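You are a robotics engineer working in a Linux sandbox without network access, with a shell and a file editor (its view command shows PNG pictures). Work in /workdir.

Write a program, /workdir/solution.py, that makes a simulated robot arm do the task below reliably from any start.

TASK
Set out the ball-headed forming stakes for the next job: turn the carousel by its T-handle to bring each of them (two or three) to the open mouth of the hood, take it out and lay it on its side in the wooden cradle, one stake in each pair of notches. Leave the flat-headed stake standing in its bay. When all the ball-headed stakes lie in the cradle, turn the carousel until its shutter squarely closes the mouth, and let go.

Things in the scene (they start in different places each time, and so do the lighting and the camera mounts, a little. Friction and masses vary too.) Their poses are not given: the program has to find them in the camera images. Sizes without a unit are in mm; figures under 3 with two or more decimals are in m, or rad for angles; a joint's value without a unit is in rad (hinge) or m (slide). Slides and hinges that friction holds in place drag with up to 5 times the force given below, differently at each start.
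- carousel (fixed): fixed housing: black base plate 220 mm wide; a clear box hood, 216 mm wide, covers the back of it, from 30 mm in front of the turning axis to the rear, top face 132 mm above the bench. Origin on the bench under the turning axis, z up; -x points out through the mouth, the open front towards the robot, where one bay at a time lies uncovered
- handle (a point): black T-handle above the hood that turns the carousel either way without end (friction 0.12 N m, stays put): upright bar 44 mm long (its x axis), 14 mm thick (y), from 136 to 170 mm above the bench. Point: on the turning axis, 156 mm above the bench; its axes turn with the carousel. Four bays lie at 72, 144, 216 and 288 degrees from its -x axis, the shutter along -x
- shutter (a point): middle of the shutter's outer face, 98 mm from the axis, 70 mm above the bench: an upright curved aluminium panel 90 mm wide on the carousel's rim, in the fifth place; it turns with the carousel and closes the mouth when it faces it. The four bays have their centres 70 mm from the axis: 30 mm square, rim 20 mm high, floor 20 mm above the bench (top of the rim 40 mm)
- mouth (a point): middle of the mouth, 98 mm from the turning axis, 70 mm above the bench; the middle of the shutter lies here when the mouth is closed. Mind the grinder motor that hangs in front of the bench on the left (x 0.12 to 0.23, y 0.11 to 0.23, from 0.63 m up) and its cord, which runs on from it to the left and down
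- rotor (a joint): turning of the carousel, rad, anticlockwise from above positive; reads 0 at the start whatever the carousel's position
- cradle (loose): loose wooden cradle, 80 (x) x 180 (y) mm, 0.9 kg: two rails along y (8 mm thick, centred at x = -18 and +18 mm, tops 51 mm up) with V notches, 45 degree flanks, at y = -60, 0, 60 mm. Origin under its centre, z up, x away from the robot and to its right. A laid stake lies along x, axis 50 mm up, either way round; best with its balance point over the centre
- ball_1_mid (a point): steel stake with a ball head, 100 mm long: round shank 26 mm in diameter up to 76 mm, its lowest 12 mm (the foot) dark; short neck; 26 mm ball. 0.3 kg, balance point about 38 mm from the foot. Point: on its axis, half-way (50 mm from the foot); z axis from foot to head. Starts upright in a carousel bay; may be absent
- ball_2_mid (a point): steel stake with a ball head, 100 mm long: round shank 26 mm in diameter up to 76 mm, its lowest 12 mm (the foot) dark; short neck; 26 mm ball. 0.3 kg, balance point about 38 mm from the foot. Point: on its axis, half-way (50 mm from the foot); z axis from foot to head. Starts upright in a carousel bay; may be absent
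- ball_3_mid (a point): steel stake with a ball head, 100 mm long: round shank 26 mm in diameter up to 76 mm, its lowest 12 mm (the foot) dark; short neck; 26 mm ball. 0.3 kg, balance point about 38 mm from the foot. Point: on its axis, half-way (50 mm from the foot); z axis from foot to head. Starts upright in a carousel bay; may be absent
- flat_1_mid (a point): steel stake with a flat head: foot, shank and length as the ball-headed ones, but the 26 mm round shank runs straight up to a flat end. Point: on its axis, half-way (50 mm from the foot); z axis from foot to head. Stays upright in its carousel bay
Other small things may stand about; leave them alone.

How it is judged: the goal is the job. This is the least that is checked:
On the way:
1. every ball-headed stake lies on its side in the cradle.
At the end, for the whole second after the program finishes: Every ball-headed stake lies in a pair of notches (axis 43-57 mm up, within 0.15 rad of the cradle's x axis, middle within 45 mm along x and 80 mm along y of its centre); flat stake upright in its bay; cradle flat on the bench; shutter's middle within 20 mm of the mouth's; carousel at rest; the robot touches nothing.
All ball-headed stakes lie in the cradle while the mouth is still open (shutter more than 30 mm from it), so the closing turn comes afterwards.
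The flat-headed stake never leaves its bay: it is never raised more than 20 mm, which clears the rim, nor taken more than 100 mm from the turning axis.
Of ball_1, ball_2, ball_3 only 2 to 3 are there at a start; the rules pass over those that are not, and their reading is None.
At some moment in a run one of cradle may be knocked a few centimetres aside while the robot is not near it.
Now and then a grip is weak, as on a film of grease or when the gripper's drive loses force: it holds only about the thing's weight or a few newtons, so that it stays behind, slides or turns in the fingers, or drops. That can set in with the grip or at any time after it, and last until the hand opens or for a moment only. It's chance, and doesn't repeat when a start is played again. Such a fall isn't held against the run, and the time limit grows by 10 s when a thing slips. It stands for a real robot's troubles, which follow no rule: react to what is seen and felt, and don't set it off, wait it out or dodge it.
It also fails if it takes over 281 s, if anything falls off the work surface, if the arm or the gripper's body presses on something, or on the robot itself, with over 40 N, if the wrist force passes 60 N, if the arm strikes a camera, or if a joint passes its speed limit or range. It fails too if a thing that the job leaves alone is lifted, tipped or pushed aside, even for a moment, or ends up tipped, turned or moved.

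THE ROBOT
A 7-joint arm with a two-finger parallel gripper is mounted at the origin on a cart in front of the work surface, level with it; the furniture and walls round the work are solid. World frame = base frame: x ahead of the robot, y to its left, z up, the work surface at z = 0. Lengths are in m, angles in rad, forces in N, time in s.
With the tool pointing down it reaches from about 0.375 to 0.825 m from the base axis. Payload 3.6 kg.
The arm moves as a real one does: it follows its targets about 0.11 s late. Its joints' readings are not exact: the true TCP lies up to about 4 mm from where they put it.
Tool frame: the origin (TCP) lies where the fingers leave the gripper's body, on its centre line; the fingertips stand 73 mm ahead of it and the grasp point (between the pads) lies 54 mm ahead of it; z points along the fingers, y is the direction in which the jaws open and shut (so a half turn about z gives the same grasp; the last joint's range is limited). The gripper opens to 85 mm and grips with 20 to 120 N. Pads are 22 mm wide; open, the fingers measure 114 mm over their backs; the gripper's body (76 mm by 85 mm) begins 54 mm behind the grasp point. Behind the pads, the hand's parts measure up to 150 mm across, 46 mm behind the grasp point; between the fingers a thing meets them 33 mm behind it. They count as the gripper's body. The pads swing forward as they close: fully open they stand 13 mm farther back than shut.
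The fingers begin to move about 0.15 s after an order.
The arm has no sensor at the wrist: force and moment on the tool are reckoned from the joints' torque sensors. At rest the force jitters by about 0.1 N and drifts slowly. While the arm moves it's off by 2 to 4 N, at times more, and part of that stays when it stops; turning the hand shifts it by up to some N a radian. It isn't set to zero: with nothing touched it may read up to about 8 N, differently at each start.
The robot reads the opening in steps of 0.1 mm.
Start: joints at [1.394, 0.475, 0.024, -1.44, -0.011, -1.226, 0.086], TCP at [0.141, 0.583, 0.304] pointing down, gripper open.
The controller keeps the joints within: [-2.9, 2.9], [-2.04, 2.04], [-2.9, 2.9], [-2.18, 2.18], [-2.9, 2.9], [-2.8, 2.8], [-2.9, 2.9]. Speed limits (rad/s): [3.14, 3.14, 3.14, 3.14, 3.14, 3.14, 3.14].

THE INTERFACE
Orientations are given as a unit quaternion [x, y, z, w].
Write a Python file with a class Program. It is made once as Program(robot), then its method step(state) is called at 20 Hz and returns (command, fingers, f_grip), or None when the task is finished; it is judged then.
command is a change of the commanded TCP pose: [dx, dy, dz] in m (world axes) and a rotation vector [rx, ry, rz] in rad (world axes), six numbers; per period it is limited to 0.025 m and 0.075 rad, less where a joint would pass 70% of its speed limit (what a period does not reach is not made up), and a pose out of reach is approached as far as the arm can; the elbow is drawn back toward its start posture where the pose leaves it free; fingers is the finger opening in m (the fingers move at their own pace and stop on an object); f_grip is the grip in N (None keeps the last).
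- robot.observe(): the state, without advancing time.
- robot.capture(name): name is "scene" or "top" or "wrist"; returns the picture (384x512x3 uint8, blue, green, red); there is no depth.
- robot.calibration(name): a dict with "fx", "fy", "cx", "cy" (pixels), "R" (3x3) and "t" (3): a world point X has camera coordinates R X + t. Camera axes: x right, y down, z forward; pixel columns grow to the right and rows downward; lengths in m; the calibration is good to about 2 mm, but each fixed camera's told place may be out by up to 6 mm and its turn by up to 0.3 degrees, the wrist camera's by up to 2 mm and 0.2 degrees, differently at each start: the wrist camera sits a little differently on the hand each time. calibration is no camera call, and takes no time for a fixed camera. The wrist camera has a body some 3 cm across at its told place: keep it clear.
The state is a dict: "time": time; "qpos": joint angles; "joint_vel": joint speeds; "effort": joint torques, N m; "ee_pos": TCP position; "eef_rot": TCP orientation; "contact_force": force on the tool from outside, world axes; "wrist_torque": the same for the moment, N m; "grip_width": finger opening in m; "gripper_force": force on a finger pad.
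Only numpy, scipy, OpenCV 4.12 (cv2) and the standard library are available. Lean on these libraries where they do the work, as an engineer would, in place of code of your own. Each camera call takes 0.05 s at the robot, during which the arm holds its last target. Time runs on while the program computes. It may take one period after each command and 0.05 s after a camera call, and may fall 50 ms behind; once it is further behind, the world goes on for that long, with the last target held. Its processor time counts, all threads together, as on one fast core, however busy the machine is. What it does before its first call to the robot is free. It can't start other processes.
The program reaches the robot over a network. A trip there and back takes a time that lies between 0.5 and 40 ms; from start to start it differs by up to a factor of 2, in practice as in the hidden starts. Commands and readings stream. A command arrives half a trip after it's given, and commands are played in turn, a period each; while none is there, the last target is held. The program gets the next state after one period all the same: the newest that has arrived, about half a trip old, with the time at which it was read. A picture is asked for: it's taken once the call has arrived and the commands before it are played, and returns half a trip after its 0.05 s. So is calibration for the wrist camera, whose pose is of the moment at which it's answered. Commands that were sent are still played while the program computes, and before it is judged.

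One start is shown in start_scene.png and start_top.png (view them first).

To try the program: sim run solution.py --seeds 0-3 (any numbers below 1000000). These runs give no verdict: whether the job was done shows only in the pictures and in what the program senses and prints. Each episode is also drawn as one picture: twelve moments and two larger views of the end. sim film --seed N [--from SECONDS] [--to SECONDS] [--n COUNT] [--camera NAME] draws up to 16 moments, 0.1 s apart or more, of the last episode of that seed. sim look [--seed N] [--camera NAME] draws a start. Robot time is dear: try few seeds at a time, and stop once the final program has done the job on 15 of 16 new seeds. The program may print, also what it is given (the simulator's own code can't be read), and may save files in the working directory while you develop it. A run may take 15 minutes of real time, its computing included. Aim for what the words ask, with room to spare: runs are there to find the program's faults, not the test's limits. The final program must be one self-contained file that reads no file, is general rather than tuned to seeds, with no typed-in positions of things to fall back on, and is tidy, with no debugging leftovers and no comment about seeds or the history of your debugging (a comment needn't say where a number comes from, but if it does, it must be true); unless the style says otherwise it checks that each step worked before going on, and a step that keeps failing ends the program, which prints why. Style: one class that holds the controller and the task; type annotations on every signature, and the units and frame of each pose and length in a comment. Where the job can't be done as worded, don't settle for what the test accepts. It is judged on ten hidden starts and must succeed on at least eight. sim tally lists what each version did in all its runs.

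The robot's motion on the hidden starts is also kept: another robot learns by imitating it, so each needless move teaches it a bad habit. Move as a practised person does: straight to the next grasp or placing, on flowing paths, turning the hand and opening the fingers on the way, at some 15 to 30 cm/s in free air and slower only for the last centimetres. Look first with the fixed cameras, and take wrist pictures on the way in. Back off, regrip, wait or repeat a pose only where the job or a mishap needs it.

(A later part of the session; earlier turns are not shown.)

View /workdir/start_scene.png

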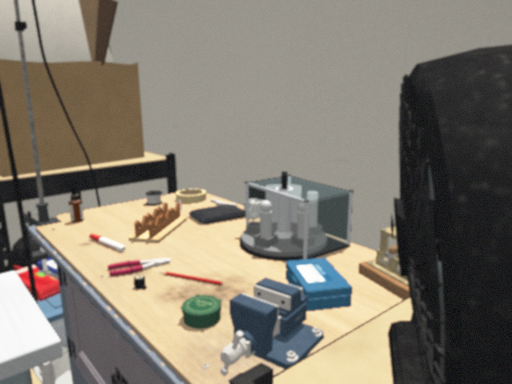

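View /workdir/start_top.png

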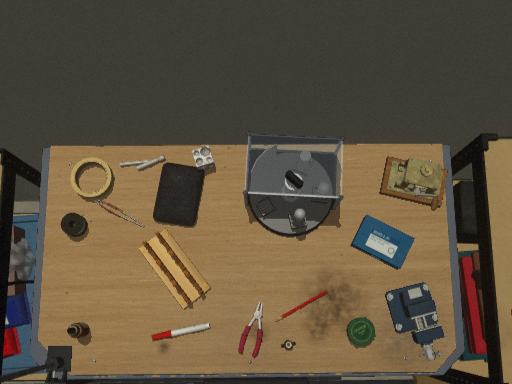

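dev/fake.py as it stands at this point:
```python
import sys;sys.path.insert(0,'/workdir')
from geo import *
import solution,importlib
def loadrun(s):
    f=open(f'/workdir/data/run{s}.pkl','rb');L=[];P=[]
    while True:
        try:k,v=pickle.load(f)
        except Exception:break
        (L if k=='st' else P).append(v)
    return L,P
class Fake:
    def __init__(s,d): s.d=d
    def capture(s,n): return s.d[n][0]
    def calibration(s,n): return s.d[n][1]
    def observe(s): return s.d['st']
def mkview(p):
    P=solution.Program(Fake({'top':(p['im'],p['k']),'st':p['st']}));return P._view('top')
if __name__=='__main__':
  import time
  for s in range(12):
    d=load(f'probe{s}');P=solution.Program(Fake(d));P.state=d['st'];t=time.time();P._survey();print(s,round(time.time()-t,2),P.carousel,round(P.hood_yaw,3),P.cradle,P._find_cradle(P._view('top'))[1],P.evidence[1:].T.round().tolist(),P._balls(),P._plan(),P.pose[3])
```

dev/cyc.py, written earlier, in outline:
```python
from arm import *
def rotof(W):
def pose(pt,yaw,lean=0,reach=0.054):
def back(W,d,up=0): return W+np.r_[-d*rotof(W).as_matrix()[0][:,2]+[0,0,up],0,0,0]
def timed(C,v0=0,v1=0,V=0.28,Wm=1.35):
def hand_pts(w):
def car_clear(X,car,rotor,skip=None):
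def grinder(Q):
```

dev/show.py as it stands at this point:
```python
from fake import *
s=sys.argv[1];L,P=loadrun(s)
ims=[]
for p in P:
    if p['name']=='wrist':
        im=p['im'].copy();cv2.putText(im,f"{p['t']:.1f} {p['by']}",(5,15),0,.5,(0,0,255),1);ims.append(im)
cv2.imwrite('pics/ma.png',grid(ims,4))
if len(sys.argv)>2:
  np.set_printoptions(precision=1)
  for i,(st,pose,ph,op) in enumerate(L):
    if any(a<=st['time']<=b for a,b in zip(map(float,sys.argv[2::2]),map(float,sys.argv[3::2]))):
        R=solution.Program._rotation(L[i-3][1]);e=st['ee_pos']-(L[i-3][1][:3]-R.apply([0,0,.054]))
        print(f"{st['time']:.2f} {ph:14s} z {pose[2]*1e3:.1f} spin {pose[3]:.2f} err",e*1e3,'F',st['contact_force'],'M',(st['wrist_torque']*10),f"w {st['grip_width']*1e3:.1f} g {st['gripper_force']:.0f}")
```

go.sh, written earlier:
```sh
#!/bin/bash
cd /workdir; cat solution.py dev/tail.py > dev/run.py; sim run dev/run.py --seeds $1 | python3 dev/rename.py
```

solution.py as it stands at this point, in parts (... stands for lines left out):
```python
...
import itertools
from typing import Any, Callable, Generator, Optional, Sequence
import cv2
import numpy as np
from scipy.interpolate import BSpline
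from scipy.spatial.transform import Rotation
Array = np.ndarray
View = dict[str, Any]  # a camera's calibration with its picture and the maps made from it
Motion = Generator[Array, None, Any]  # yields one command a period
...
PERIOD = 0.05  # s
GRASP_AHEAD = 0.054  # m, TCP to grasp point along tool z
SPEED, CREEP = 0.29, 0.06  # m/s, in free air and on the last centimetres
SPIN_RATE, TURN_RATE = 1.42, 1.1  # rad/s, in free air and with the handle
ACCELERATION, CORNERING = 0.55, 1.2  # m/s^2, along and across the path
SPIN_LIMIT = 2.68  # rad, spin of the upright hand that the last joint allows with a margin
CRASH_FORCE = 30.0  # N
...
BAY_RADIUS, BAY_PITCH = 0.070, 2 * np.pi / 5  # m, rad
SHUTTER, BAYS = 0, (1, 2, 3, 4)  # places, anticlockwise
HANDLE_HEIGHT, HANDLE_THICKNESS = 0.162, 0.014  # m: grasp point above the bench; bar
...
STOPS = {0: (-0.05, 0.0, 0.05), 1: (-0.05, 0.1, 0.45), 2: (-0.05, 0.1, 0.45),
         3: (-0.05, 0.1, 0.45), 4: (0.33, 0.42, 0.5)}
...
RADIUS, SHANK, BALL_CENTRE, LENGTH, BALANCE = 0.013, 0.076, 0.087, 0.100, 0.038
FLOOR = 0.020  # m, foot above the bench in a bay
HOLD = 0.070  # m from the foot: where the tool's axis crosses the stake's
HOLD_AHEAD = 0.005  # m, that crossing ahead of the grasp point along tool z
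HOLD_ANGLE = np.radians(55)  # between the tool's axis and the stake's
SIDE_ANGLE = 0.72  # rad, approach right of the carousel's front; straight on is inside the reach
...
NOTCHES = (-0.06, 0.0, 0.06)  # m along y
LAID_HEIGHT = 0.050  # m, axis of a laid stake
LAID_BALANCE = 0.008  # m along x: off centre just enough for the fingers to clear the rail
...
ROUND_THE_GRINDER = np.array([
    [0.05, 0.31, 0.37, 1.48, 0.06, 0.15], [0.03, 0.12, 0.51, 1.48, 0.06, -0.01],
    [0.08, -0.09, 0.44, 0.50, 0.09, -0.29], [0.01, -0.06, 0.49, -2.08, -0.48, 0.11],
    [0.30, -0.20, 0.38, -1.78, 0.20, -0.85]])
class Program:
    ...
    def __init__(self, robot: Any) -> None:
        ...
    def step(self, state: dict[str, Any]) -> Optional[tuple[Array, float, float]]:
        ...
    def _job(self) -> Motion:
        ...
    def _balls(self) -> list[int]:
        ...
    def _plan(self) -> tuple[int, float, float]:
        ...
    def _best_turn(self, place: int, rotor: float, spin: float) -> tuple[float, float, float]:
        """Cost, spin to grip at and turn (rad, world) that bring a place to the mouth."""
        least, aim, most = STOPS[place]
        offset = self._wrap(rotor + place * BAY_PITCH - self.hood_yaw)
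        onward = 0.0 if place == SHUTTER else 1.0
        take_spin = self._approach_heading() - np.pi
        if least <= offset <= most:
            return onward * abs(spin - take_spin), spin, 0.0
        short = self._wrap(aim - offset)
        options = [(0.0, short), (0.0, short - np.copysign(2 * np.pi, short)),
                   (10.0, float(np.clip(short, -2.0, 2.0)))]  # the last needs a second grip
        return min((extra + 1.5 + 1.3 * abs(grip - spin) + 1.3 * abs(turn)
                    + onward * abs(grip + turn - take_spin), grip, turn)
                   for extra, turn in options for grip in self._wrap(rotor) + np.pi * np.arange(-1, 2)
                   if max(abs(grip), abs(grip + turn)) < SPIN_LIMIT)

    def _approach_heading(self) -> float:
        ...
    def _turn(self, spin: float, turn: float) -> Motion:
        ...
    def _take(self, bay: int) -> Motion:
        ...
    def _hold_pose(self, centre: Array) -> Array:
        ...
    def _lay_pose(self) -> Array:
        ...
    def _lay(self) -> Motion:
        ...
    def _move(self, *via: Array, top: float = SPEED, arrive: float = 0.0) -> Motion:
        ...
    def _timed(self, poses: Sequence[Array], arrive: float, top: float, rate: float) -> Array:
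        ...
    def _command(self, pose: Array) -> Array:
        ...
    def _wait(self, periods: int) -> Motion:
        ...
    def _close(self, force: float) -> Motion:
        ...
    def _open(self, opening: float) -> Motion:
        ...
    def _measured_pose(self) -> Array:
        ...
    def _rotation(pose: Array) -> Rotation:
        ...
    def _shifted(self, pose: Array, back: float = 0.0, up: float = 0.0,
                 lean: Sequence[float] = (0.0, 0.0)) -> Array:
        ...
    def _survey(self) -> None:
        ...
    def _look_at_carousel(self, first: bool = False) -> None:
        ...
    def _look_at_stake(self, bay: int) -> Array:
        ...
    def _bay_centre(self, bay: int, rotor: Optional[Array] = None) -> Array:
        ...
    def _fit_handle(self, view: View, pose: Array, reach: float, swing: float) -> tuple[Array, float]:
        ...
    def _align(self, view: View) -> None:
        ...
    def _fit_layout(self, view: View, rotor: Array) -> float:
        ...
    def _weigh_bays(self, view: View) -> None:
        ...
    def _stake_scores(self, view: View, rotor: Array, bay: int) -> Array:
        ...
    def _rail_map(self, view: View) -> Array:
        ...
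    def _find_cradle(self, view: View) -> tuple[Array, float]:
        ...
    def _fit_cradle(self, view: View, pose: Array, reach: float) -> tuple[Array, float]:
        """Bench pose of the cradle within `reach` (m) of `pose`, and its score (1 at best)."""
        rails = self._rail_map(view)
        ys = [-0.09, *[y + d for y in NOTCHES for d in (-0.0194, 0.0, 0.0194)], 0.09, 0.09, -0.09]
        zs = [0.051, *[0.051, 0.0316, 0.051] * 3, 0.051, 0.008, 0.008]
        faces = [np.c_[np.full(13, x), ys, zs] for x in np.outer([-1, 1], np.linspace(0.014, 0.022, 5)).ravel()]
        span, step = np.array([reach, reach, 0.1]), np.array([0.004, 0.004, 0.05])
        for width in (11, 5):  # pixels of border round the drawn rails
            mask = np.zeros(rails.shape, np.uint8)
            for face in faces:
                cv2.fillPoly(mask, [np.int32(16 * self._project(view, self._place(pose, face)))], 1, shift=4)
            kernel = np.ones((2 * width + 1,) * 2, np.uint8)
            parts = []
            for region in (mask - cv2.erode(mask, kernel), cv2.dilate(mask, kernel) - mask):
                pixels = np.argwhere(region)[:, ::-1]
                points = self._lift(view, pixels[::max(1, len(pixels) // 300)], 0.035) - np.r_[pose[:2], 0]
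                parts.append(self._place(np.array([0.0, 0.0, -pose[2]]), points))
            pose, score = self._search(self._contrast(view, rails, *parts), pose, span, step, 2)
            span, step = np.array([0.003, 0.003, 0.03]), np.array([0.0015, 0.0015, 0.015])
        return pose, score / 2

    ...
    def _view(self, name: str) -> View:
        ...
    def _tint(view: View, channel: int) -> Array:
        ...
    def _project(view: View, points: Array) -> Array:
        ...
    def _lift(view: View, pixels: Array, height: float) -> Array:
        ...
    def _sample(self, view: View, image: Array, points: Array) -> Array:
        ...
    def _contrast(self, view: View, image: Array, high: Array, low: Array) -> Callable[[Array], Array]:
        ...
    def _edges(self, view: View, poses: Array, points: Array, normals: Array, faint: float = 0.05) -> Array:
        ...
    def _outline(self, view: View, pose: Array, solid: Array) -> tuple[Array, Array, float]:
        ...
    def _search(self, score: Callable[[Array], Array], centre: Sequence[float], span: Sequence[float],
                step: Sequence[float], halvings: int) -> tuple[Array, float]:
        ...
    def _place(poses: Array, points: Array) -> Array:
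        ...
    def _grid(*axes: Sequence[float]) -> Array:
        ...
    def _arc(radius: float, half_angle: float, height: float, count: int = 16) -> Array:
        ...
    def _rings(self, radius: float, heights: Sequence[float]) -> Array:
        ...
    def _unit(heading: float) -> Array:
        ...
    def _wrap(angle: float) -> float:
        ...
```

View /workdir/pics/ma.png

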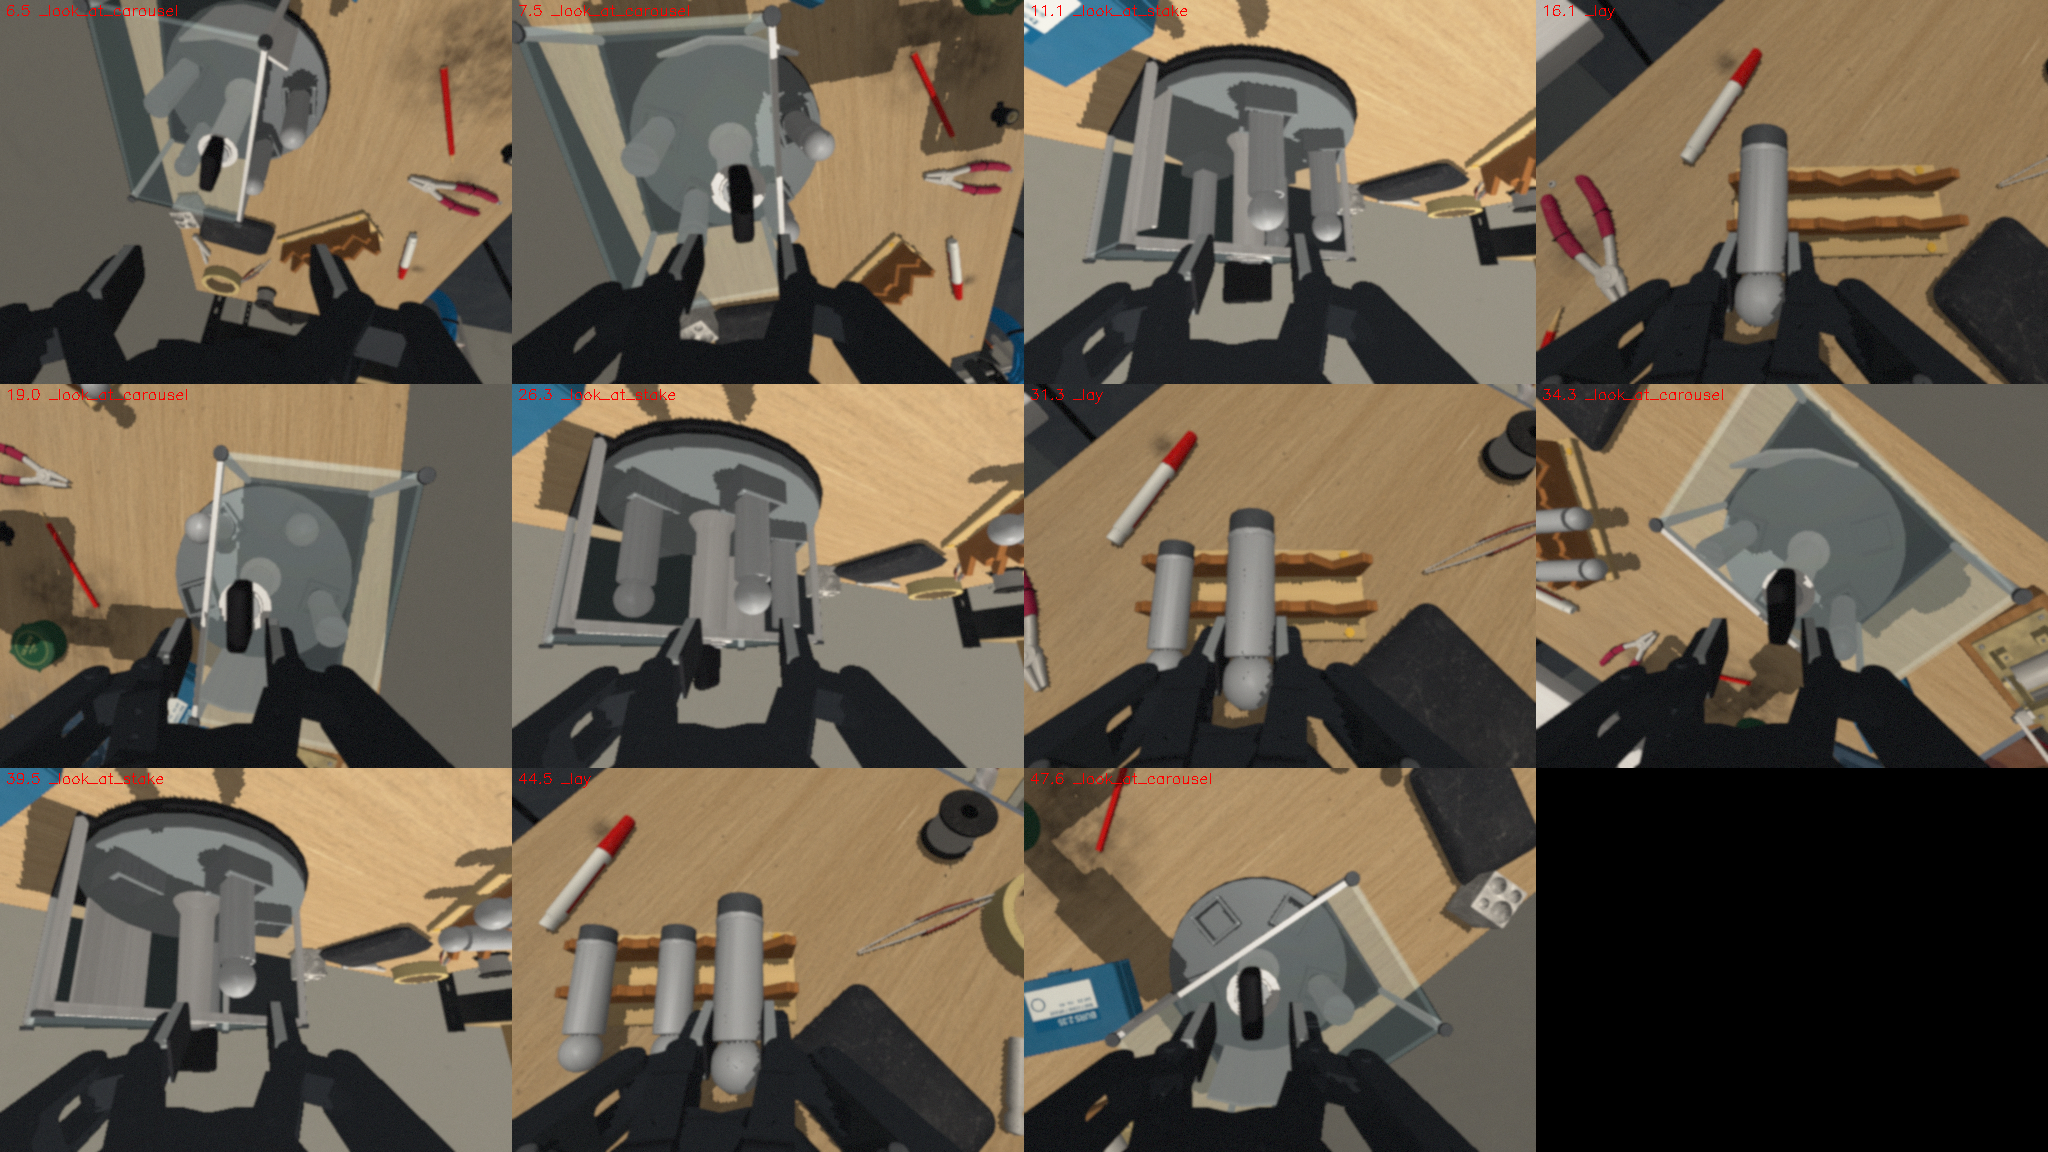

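```bash
cd /workdir; cat > dev/peaks.py <<'E'
from fake import *
from cyc import grinder
def peaks(s):
    L,P=loadrun(s);F=np.array([l[0]['contact_force'] for l in L]);Q=np.array([l[0]['qpos'] for l in L]);g=grinder(Q);out=[];i=0
    while i<len(L):
        j=i
        while j<len(L) and L[j][2].split('/')[0]==L[i][2].split('/')[0]:j+=1
        d=np.linalg.norm(F[i:j]-np.median(F[i:j],0),axis=1);k=i+d.argmax()
        out.append(f"{L[i][2].split('/')[0]}:{d.max():.0f}N@{L[k][0]['time']:.1f}");i=j
    print(s,' '.join(out),'grinder',g.min(0).round(3),[round(L[k][0]['time'],1) for k in g.argmin(0)],'lim',(LIM-np.abs(Q)).min().round(2))
if __name__=='__main__':
  for s in sys.argv[1:]: peaks(s)
E
python3 dev/peaks.py 0; python3 dev/show.py 0 44.7 45.9
cat > dev/v19.py <<'E'
from fake import *
ims=[]
ys=[-.09]+[y+d for y in(-.06,0,.06) for d in(-.0194,0,.0194)]+[.09];zs=[.051]+[.051,.0316,.051]*3+[.051]
for s in sys.argv[1:]:
  L,P=loadrun(s);G=solution.Program(None)
  for p in P:
    if p['name']=='wrist' and p['by']=='_lay':
        v=mkview(p);cr,sc=G._fit_cradle(v,p['cradle'],.015);print(s,p['cradle'],cr,sc)
        m=G._rail_map(v);big=np.vstack([p['im'][100:300],cv2.cvtColor(np.uint8(m[100:300]*120+128),8)]);big=cv2.resize(big,None,fx=2,fy=2)
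        for x in(-.022,-.014,.014,.022):
            X=np.c_[np.full(13,x),ys+[.09,-.09],zs+[.008,.008]]
            cv2.polylines(big,[((G._project(v,G._place(cr,X))+[.5,-99.5])*2).astype(np.int32)],True,(255,0,0),1)
        ims.append(big)
cv2.imwrite('pics/ma.png',grid(ims[:4],2))
E
python3 dev/v19.py 0
```

View /workdir/pics/ma.png

```text
0 _move:7N@5.9 _turn:15N@8.4 _take:4N@9.8 _lay:7N@17.1 _turn:11N@24.4 _take:4N@27.2 _lay:8N@27.6 _turn:11N@35.8 _take:7N@37.5 _lay:19N@45.7 _turn:22N@48.9 _move:4N@52.3 :0N@52.7 grinder [0.013 0.003] [5.2, 24.1] lim 0.19
44.73 _lay/_move     z 79.5 spin 2.27 err [ 2.  -4.5  0.1] F [-3.3  0.7 -5.6] M [-6.3 -3.6  0.8] w 23.0 g 99
44.78 _lay/_move     z 75.3 spin 2.27 err [ 2.  -5.5  0.2] F [-2.1  0.6 -4.6] M [-6.4 -3.9  0.8] w 23.0 g 99
44.83 _lay/_move     z 70.9 spin 2.27 err [ 2.2 -6.3  0.2] F [-1.6  0.9 -4.7] M [-5.7 -4.8 -0.2] w 23.0 g 99
44.88 _lay/_move     z 66.8 spin 2.27 err [ 2.2 -6.5  0. ] F [-0.6 -0.3 -5.5] M [-7.4 -6.2  0.2] w 23.0 g 99
44.93 _lay/_move     z 63.9 spin 2.27 err [ 1.9 -5.   0. ] F [-0.5  1.5 -5.2] M [-5.6 -6.1 -0.9] w 23.0 g 99
44.98 _lay/_move     z 62.1 spin 2.27 err [ 1.4 -3.5  0.2] F [-0.   0.6 -5.9] M [-6.9 -7.5 -0.4] w 23.0 g 99
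45.03 _lay           z 61.1 spin 2.27 err [ 0.9 -1.8  0.4] F [-1.   1.1 -5.1] M [-5.9 -5.8 -0.7] w 23.0 g 99
45.08 _lay           z 60.1 spin 2.27 err [0.4 0.3 0.5] F [-1.8 -0.5 -6.2] M [-8.3 -5.9  1.4] w 23.0 g 99
45.13 _lay           z 59.1 spin 2.27 err [0.1 2.4 0.5] F [-1.4 -0.9 -5.8] M [-8.7 -5.9  1.6] w 23.0 g 99
45.18 _lay           z 58.1 spin 2.27 err [0.  3.3 0.4] F [-1.6  1.4 -4.8] M [-5.7 -5.2  0. ] w 23.0 g 99
45.23 _lay           z 57.1 spin 2.27 err [0.4 2.3 0.3] F [-1.4 -0.3 -5.4] M [-7.3 -5.8  0.7] w 23.0 g 99
45.28 _lay           z 56.1 spin 2.27 err [0.8 1.3 0.3] F [-1.9  1.  -5.6] M [-6.3 -5.1  0.1] w 23.0 g 99
45.33 _lay           z 55.1 spin 2.27 err [1.  0.5 0.4] F [-2.3  1.2 -5.4] M [-5.6 -4.4 -0. ] w 23.0 g 99
45.38 _lay           z 54.1 spin 2.27 err [ 1.1 -0.2  0.4] F [-2.4  1.  -4.1] M [-5.1 -2.9  0.1] w 23.0 g 99
45.43 _lay           z 53.1 spin 2.27 err [ 1.1 -0.9  0.5] F [-3.7 -0.6 -2.2] M [-4.9  0.1  2.9] w 23.0 g 99
45.48 _lay           z 52.1 spin 2.27 err [ 0.9 -1.6  0.7] F [-4.5 -0.3 -1.5] M [-4.1  1.6  3.2] w 23.0 g 99
45.53 _lay           z 51.1 spin 2.27 err [ 0.6 -2.5  0.9] F [-3.5  0.1 -1.9] M [-3.8 -0.   2.4] w 23.0 g 99
45.58 _lay/_open     z 51.1 spin 2.27 err [ 0.5 -3.4  0.9] F [-5.1 -0.8  1. ] M [-2.4  5.2  4.6] w 23.0 g 99
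45.63 _lay/_open     z 51.1 spin 2.27 err [ 0.4 -4.4  1. ] F [-6.9 -1.   2.8] M [-1.1  9.   6.9] w 23.0 g 99
45.68 _lay/_open     z 51.1 spin 2.27 err [ 0.4 -4.9  1.4] F [-7.9 -4.3  7.1] M [-1.  13.9  9.7] w 23.0 g 99
45.73 _lay/_open     z 51.1 spin 2.27 err [ 0.5 -4.8  1.3] F [-8.8 -4.7  9.8] M [ 0.3 17.4 11.1] w 23.0 g 99
45.78 _lay/_open     z 51.1 spin 2.27 err [ 1.6 -4.1  0.5] F [-4.8 -0.1 -1.2] M [-3.7  2.4  2.6] w 29.1 g 1
45.83 _turn/_move    z 52.1 spin 2.27 err [ 2.7 -3.2  0.4] F [-2.6  0.8 -1.5] M [-2.  -0.6 -0.1] w 36.4 g 0
45.88 _turn/_move    z 53.5 spin 2.27 err [ 2.9 -2.6  0.3] F [-2.1  1.5 -1.6] M [-1.5 -1.2 -0.6] w 39.9 g 0
0 [ 0.4978  0.1514 -0.8725] [ 0.493   0.1478 -0.865 ] 0.46233153343200684
0 [ 0.497   0.1498 -0.8525] [ 0.4937  0.1458 -0.8562] 0.3534710109233856
0 [ 0.4905  0.1428 -0.8687] [ 0.501   0.153  -0.8675] 0.2876124978065491
```

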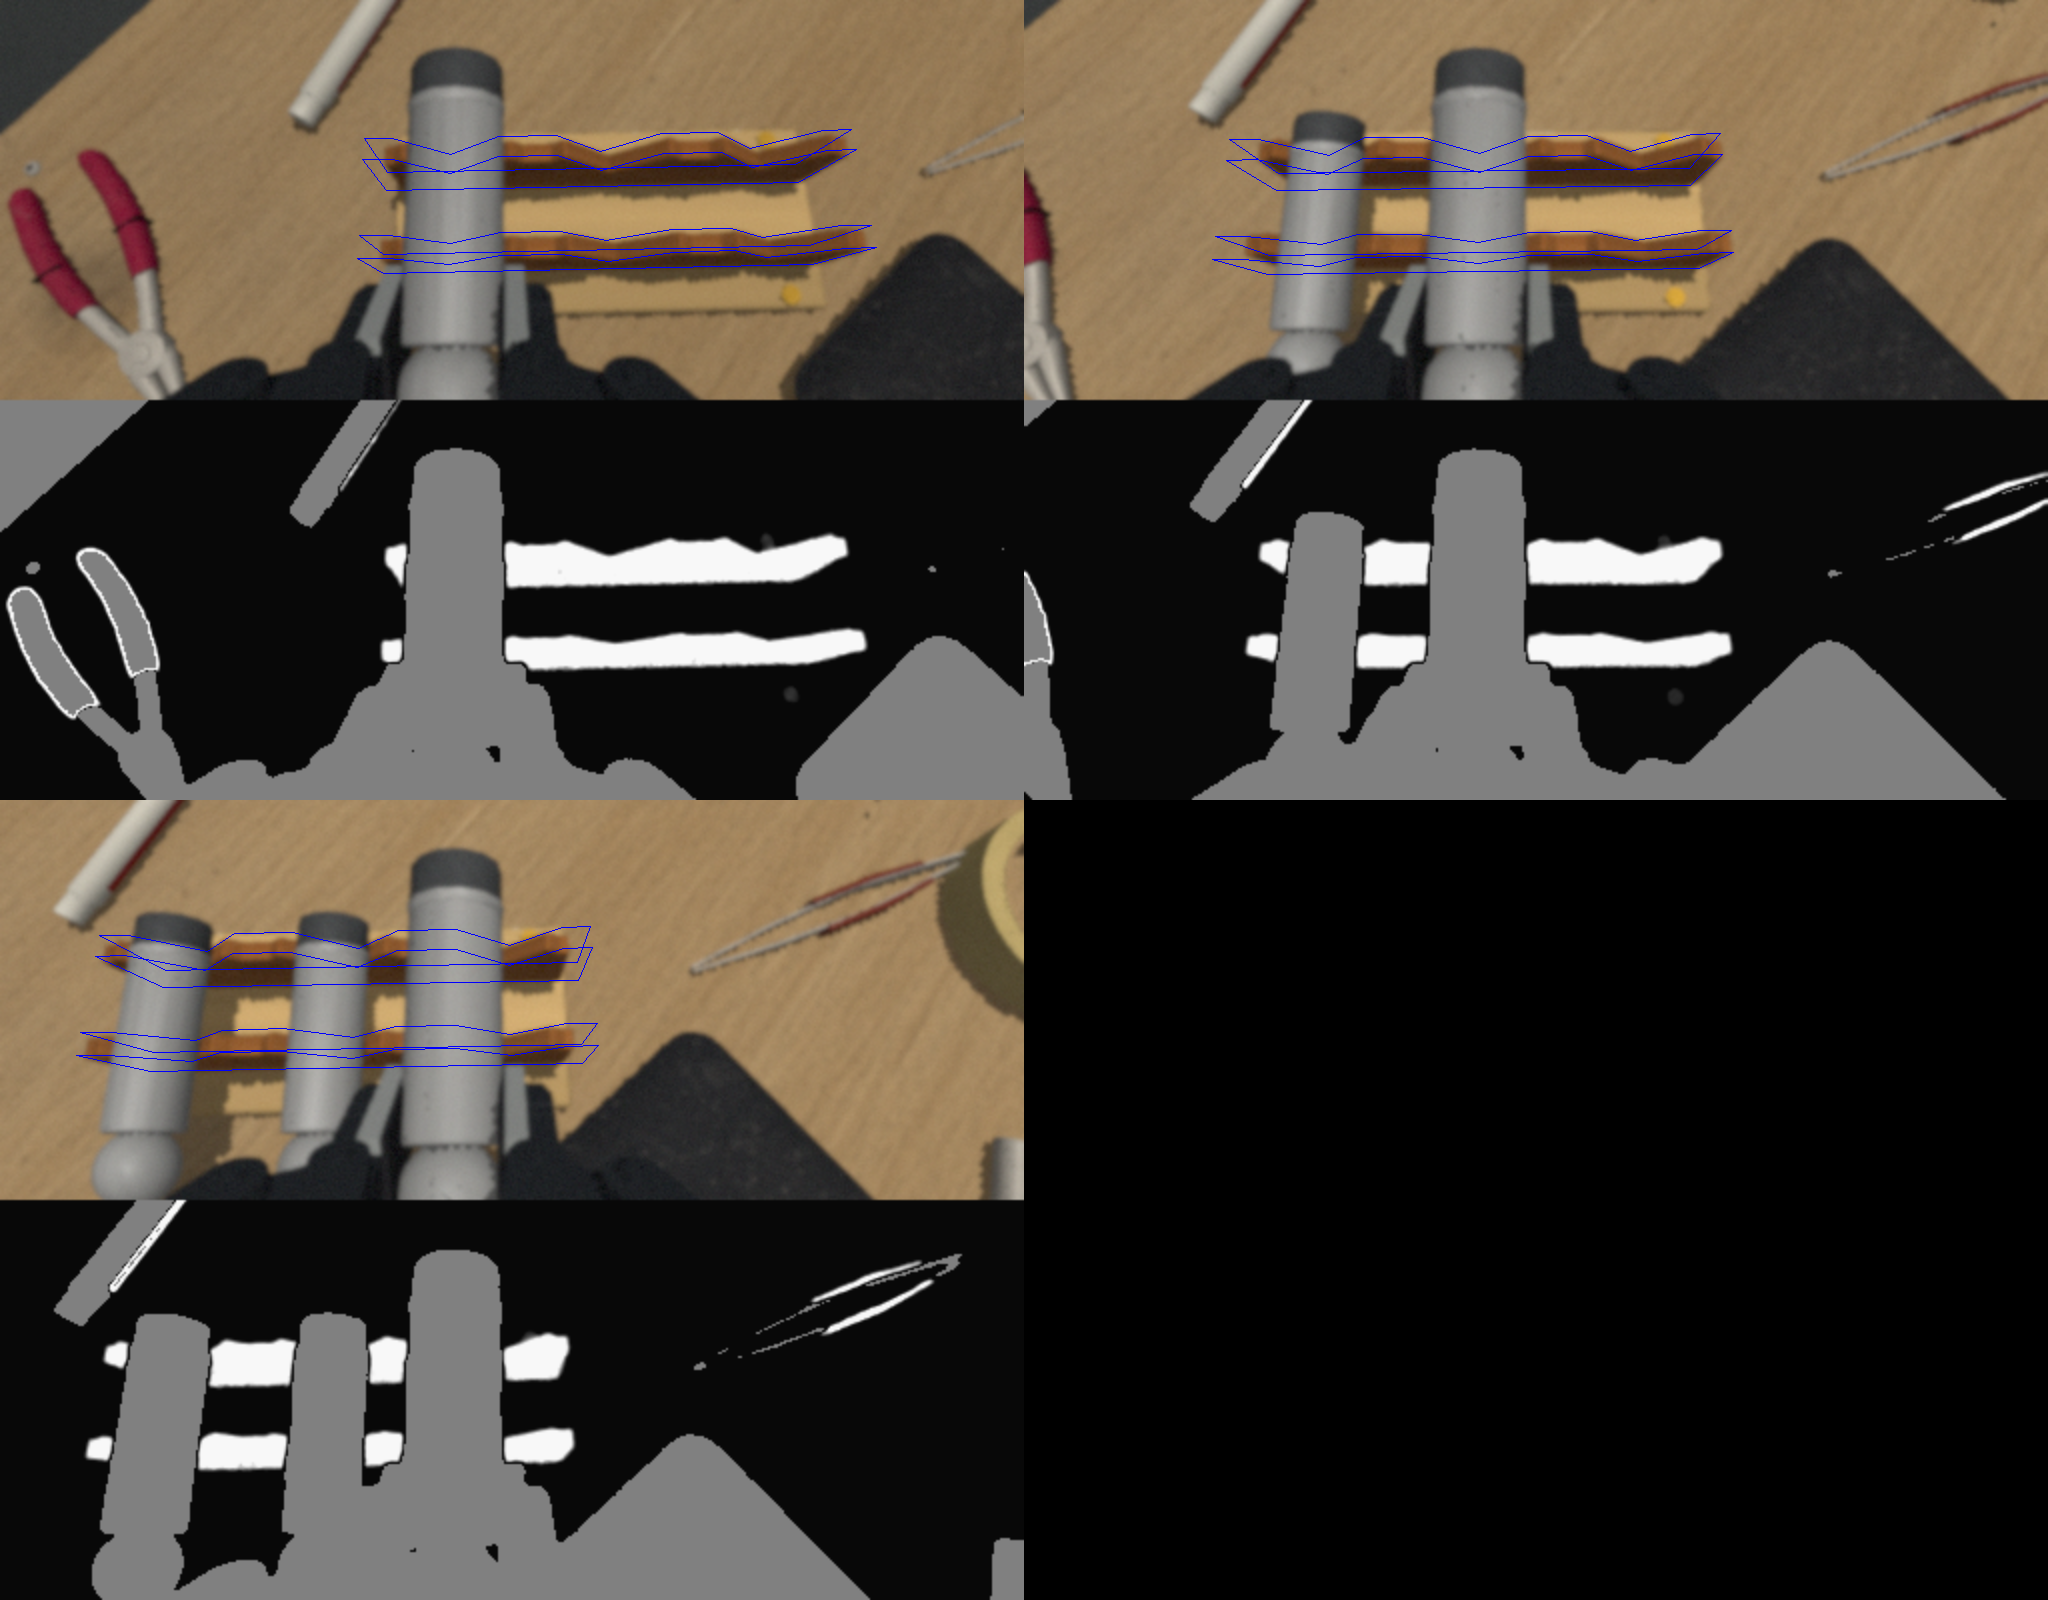

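```bash
cd /workdir; cat > dev/v20.py <<'E'
from fake import *
from scipy.optimize import minimize
L,P=loadrun(0);G=solution.Program(None)
def render(v,p):
    h,zb,zt,t=p[3:];w=zt-.0316
    ys=[-h]+[y+d for y in(-.06,0,.06) for d in(-w,0,w)]+[h,h,-h];zs=[zt]+[zt,.0316,zt]*3+[zt,zb,zb];m=np.zeros((384*2,1024),np.uint8)
    for x in np.outer([-1,1],np.linspace(.018-t,.018+t,9)).ravel():
        cv2.fillPoly(m,[np.int32(16*(2*G._project(v,G._place(p[:3],np.c_[np.full(13,x),ys,zs]))+.5))],1,shift=4)
    return cv2.resize(m.astype(np.float32),(512,384),interpolation=cv2.INTER_AREA)
for p in P:
    if p['name']=='wrist' and p['by']=='_lay':
        v=mkview(p);m=G._rail_map(v);x=np.r_[.493,.147,-.865,.084,.01,.051,.004]
        for i in range(2):
          r=minimize(lambda x:-(render(v,x)*m).sum(),x,method='Nelder-Mead',options=dict(initial_simplex=np.vstack([x,x+np.diag([.002,.002,.02,.003,.003,.002,.001])]),maxfev=500));x=r.x
        print(r.x,r.fun)
E
python3 dev/v20.py
```

```text
[ 0.4958  0.1491 -0.8642  0.0855  0.0099  0.0481  0.003 ] -5379.14599609375
[ 0.4972  0.1498 -0.8632  0.0855  0.0092  0.0474  0.0029] -4198.29150390625
[ 0.4985  0.1503 -0.8639  0.0853  0.0072  0.0477  0.0027] -2999.60400390625
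```

```bash
cd /workdir; python3 - <<'E'
s=open('solution.py').read()
s=s.replace("ys = [-0.09, *[y + d for y in NOTCHES for d in (-0.0194, 0.0, 0.0194)], 0.09, 0.09, -0.09]","ys = [-0.085, *[y + d for y in NOTCHES for d in (-0.0184, 0.0, 0.0184)], 0.085, 0.085, -0.085]")
s=s.replace("zs = [0.051, *[0.051, 0.0316, 0.051] * 3, 0.051, 0.008, 0.008]","zs = [0.050, *[0.050, 0.0316, 0.050] * 3, 0.050, 0.010, 0.010]").replace("np.linspace(0.014, 0.022, 5)","np.linspace(0.015, 0.021, 4)")
s=s.replace("""                    + onward * abs(grip + turn - take_spin), grip, turn)""","""                    + onward * abs(grip + turn - take_spin) + 3 * max(0.0, max(spin, grip) - min(grip, grip + turn) - 3.2), grip, turn)""")
open('solution.py','w').write(s)
E
python3 dev/v19.py 0; dev/go.sh 1-4; python3 dev/peaks.py 1 2 3 4
```

```text
0 [ 0.4978  0.1514 -0.8725] [ 0.4948  0.1484 -0.86  ] 0.649499773979187
0 [ 0.497   0.1498 -0.8525] [ 0.498   0.1498 -0.865 ] 0.5095399618148804
0 [ 0.4905  0.1428 -0.8687] [ 0.4993  0.1503 -0.8612] 0.39493614435195923
seed 1: ran (54.14 s, 0.32 s of it while the program computed)
  peaks (forces smoothed over 0.04 s; joint_speed as a share of its limit): {'wrist_N': 24.03, 'joint_speed': 0.67}
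  printed:
    /workdir/data/run_1799223415982492259.pkl
    0.0 _move car [ 0.6561 -0.085  -0.575 ] cr [ 0.4822  0.1658 -0.86  ] ev [[72, 65, 45, 35], [7, -8, -13, -11]] w 0.0854
    6.6 _turn car [ 0.6689 -0.091  -0.7   ] cr [ 0.4822  0.1658 -0.86  ] ev [[86, 94, 85, 12], [-35, 27, 6, -26]] w 0.0850
    10.1 _take car [ 0.6625 -0.0933 -1.0491] cr [ 0.4822  0.1658 -0.86  ] ev [[78, 161, 138, 55], [-26, -28, -18, -45]] w 0.0260
    12.9 _lay car [ 0.6625 -0.0933 -1.0491] cr [ 0.4916  0.1564 -0.86  ] ev [[78, 161, 138, 55], [-26, -28, -18, -45]] w 0.0237
    18.2 _turn car [ 0.6625 -0.0933 -1.0491] cr [ 0.4874  0.1529 -0.8437] ev [[78, 161, 138, 55], [-26, -28, -18, -45]] w 0.0370
    23.1 _take car [ 0.6602 -0.097  -2.4433] cr [ 0.4874  0.1529 -0.8437] ev [[78, 197, 152, 111], [-26, -57, -5, -81]] w 0.0260
    26.9 _lay car [ 0.6602 -0.097  -2.4433] cr [ 0.2186 -0.4338 -0.0037] ev [[78, 197, 152, 111], [-26, -57, -5, -81]] w 0.0230
    32.3 _turn car [ 0.6602 -0.097  -2.4433] cr [ 0.2239 -0.4204 -0.0387] ev [[78, 197, 152, 111], [-26, -57, -5, -81]] w 0.0363
    38.7 _take car [ 0.661  -0.0936 -4.649 ] cr [ 0.2239 -0.4204 -0.0387] ev [[78, 197, 196, 177], [-26, -57, 4, -136]] w 0.0261
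    41.3 _lay car [ 0.661  -0.0936 -4.649 ] cr [ 0.5149  0.1805 -0.8687] ev [[78, 197, 196, 177], [-26, -57, 4, -136]] w 0.0233
    46.9 _turn car [ 0.661  -0.0936 -4.649 ] cr [ 0.5089  0.1655 -0.8312] ev [[78, 197, 196, 177], [-26, -57, 4, -136]] w 0.0366
    52.1 _move car [ 0.6602 -0.0966 -6.3132] cr [ 0.5089  0.1655 -0.8312] ev [[78, 197, 206, 177], [-26, -57, 5, -136]] w 0.0261
    52.8  car [ 0.6602 -0.0966 -6.3132] cr [ 0.5089  0.1655 -0.8312] ev [[78, 197, 206, 177], [-26, -57, 5, -136]] w 0.0419
seed 2: ran (58.14 s, 0.22 s of it while the program computed)
  peaks (forces smoothed over 0.04 s; joint_speed as a share of its limit): {'wrist_N': 21.16, 'joint_speed': 0.44}
  printed:
    /workdir/data/run_1799223415817836844.pkl
    0.0 _move car [ 0.6832 -0.1314  2.2791] cr [ 0.4864  0.1726 -0.94  ] ev [[40, 22, 32, 57], [-26, -9, -19, 14]] w 0.0854
    6.7 _turn car [ 0.6829 -0.1336  2.1916] cr [ 0.4864  0.1726 -0.94  ] ev [[81, 29, 66, 87], [-19, 6, -22, 43]] w 0.0850
    11.0 _take car [ 0.6799 -0.1355  3.8624] cr [ 0.4864  0.1726 -0.94  ] ev [[126, 88, 108, 134], [-45, -21, -31, 13]] w 0.0260
    14.8 _lay car [ 0.6799 -0.1355  3.8624] cr [ 0.4861  0.1703 -0.94  ] ev [[126, 88, 108, 134], [-45, -21, -31, 13]] w 0.0233
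    20.3 _turn car [ 0.6799 -0.1355  3.8624] cr [ 0.4869  0.1696 -0.94  ] ev [[126, 88, 108, 134], [-45, -21, -31, 13]] w 0.0366
    25.2 _take car [ 0.681  -0.1359  4.994 ] cr [ 0.4869  0.1696 -0.94  ] ev [[161, 88, 147, 219], [-78, -21, -56, -19]] w 0.0261
    29.8 _lay car [ 0.681  -0.1359  4.994 ] cr [ 0.4914  0.1729 -0.94  ] ev [[161, 88, 147, 219], [-78, -21, -56, -19]] w 0.0233
    35.3 _turn car [ 0.681  -0.1359  4.994 ] cr [ 0.4877  0.1688 -0.9437] ev [[161, 88, 147, 219], [-78, -21, -56, -19]] w 0.0366
    41.3 _take car [ 0.6795 -0.1359  2.5558] cr [ 0.4877  0.1688 -0.9437] ev [[161, 88, 152, 327], [-78, -21, -37, -86]] w 0.0260
    44.4 _lay car [ 0.6795 -0.1359  2.5558] cr [ 0.4879  0.1676 -0.9437] ev [[161, 88, 152, 327], [-78, -21, -37, -86]] w 0.0232
    49.9 _turn car [ 0.6795 -0.1359  2.5558] cr [ 0.5003  0.1628 -0.955 ] ev [[161, 88, 152, 327], [-78, -21, -37, -86]] w 0.0364
    56.1 _move car [ 0.6788 -0.137  -0.045 ] cr [ 0.5003  0.1628 -0.955 ] ev [[161, 88, 152, 355], [-78, -21, -37, -70]] w 0.0260
    56.8  car [ 0.6788 -0.137  -0.045 ] cr [ 0.5003  0.1628 -0.955 ] ev [[161, 88, 152, 355], [-78, -21, -37, -70]] w 0.0419
seed 3: ran (45.18 s, 0.16 s of it while the program computed)
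  peaks (forces smoothed over 0.04 s; joint_speed as a share of its limit): {'wrist_N': 22.33, 'joint_speed': 0.44}
  printed:
    /workdir/data/run_1799223415852411055.pkl
    0.0 _move car [ 0.6625 -0.1091  0.9625] cr [ 0.475   0.172  -0.8325] ev [[71, 38, 45, 31], [2, -21, -2, 27]] w 0.0854
    6.6 _turn car [ 0.6685 -0.1069  1.0125] cr [ 0.475   0.172  -0.8325] ev [[130, 56, 96, 13], [24, -31, 7, 51]] w 0.0850
    12.8 _take car [ 0.6629 -0.1072 -1.3091] cr [ 0.475   0.172  -0.8325] ev [[189, 134, 145, -30], [17, -84, 7, 57]] w 0.0261
    15.5 _lay car [ 0.6629 -0.1072 -1.3091] cr [ 0.4804  0.1745 -0.8237] ev [[189, 134, 145, -30], [17, -84, 7, 57]] w 0.0237
    21.1 _turn car [ 0.6629 -0.1072 -1.3091] cr [ 0.4774  0.1735 -0.8237] ev [[189, 134, 145, -30], [17, -84, 7, 57]] w 0.0370
    25.9 _take car [ 0.6629 -0.1076 -2.4533] cr [ 0.4774  0.1735 -0.8237] ev [[189, 182, 154, -35], [17, -96, 17, 70]] w 0.0260
    29.7 _lay car [ 0.6629 -0.1076 -2.4533] cr [ 0.479   0.1732 -0.82  ] ev [[189, 182, 154, -35], [17, -96, 17, 70]] w 0.0232
    35.1 _turn car [ 0.6629 -0.1076 -2.4533] cr [ 0.4779  0.1735 -0.8237] ev [[189, 182, 154, -35], [17, -96, 17, 70]] w 0.0364
    43.1 _move car [ 0.6636 -0.1095 -0.0275] cr [ 0.4779  0.1735 -0.8237] ev [[189, 182, 214, -83], [17, -96, -15, 83]] w 0.0260
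    43.9  car [ 0.6636 -0.1095 -0.0275] cr [ 0.4779  0.1735 -0.8237] ev [[189, 182, 214, -83], [17, -96, -15, 83]] w 0.0419
seed 4: ran (39.44 s, 0.28 s of it while the program computed)
  peaks (forces smoothed over 0.04 s; joint_speed as a share of its limit): {'wrist_N': 22.58, 'joint_speed': 0.67}
  printed:
    /workdir/data/run_1799223415936735961.pkl
    0.0 _move car [ 0.6706 -0.1125  4.0166] cr [ 0.4869  0.163  -0.8075] ev [[71, 34, 67, -17], [5, -15, -11, -15]] w 0.0854
    6.6 _turn car [ 0.6838 -0.1155  4.0666] cr [ 0.4869  0.163  -0.8075] ev [[116, 76, 121, -51], [29, -25, -47, -7]] w 0.0850
    10.1 _take car [ 0.6789 -0.1204  3.6349] cr [ 0.4869  0.163  -0.8075] ev [[150, 155, 182, -98], [45, -60, -92, 18]] w 0.0260
    12.6 _lay car [ 0.6789 -0.1204  3.6349] cr [ 0.5     0.16   -0.8075] ev [[150, 155, 182, -98], [45, -60, -92, 18]] w 0.0229
    17.6 _turn car [ 0.6789 -0.1204  3.6349] cr [ 0.492   0.157  -0.7975] ev [[150, 155, 182, -98], [45, -60, -92, 18]] w 0.0360
    22.7 _take car [ 0.6819 -0.1166  2.3033] cr [ 0.492   0.157  -0.7975] ev [[186, 155, 202, -96], [79, -60, -99, 29]] w 0.0261
    25.7 _lay car [ 0.6819 -0.1166  2.3033] cr [ 0.492  0.157 -0.81 ] ev [[186, 155, 202, -96], [79, -60, -99, 29]] w 0.0235
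    31.3 _turn car [ 0.6819 -0.1166  2.3033] cr [ 0.4915  0.1567 -0.8025] ev [[186, 155, 202, -96], [79, -60, -99, 29]] w 0.0367
    37.4 _move car [ 0.677  -0.1166 -0.2225] cr [ 0.4915  0.1567 -0.8025] ev [[263, 155, 202, -87], [37, -60, -99, 45]] w 0.0260
    38.1  car [ 0.677  -0.1166 -0.2225] cr [ 0.4915  0.1567 -0.8025] ev [[263, 155, 202, -87], [37, -60, -99, 45]] w 0.0419
seed 1 drawn, picture: /workdir/pics/film_22_1.png
seed 2 drawn, picture: /workdir/pics/film_22_2.png
seed 3 drawn, picture: /workdir/pics/film_22_3.png
seed 4 drawn, picture: /workdir/pics/film_22_4.png
4 run
1 _move:5N@4.3 _turn:22N@9.0 _take:3N@12.2 _lay:8N@12.9 _turn:26N@21.2 _take:5N@26.8 _lay:10N@27.4 _turn:19N@36.1 _take:5N@39.8 _lay:9N@41.5 _turn:19N@52.0 _move:3N@52.4 :0N@52.8 grinder [0.013 0.014] [5.2, 51.6] lim 0.0
2 _move:5N@0.6 _turn:12N@8.8 _take:4N@13.7 _lay:16N@20.2 _turn:11N@23.1 _take:3N@27.8 _lay:10N@35.1 _turn:16N@41.1 _take:3N@43.4 _lay:13N@49.8 _turn:21N@53.0 _move:3N@56.4 :0N@56.8 grinder [0.013 0.022] [5.2, 40.8] lim 0.28
3 _move:3N@4.8 _turn:21N@10.1 _take:3N@13.4 _lay:16N@21.0 _turn:13N@25.8 _take:4N@29.7 _lay:12N@34.9 _turn:9N@40.0 _move:2N@43.2 :0N@43.9 grinder [0.013 0.009] [5.2, 39.6] lim 0.22
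4 _move:4N@1.6 _turn:14N@8.7 _take:5N@11.0 _lay:7N@17.5 _turn:13N@22.6 _take:5N@23.1 _lay:9N@25.9 _turn:22N@34.4 _move:3N@38.1 :0N@38.1 grinder [0.013 0.015] [5.2, 36.9] lim 0.17
```

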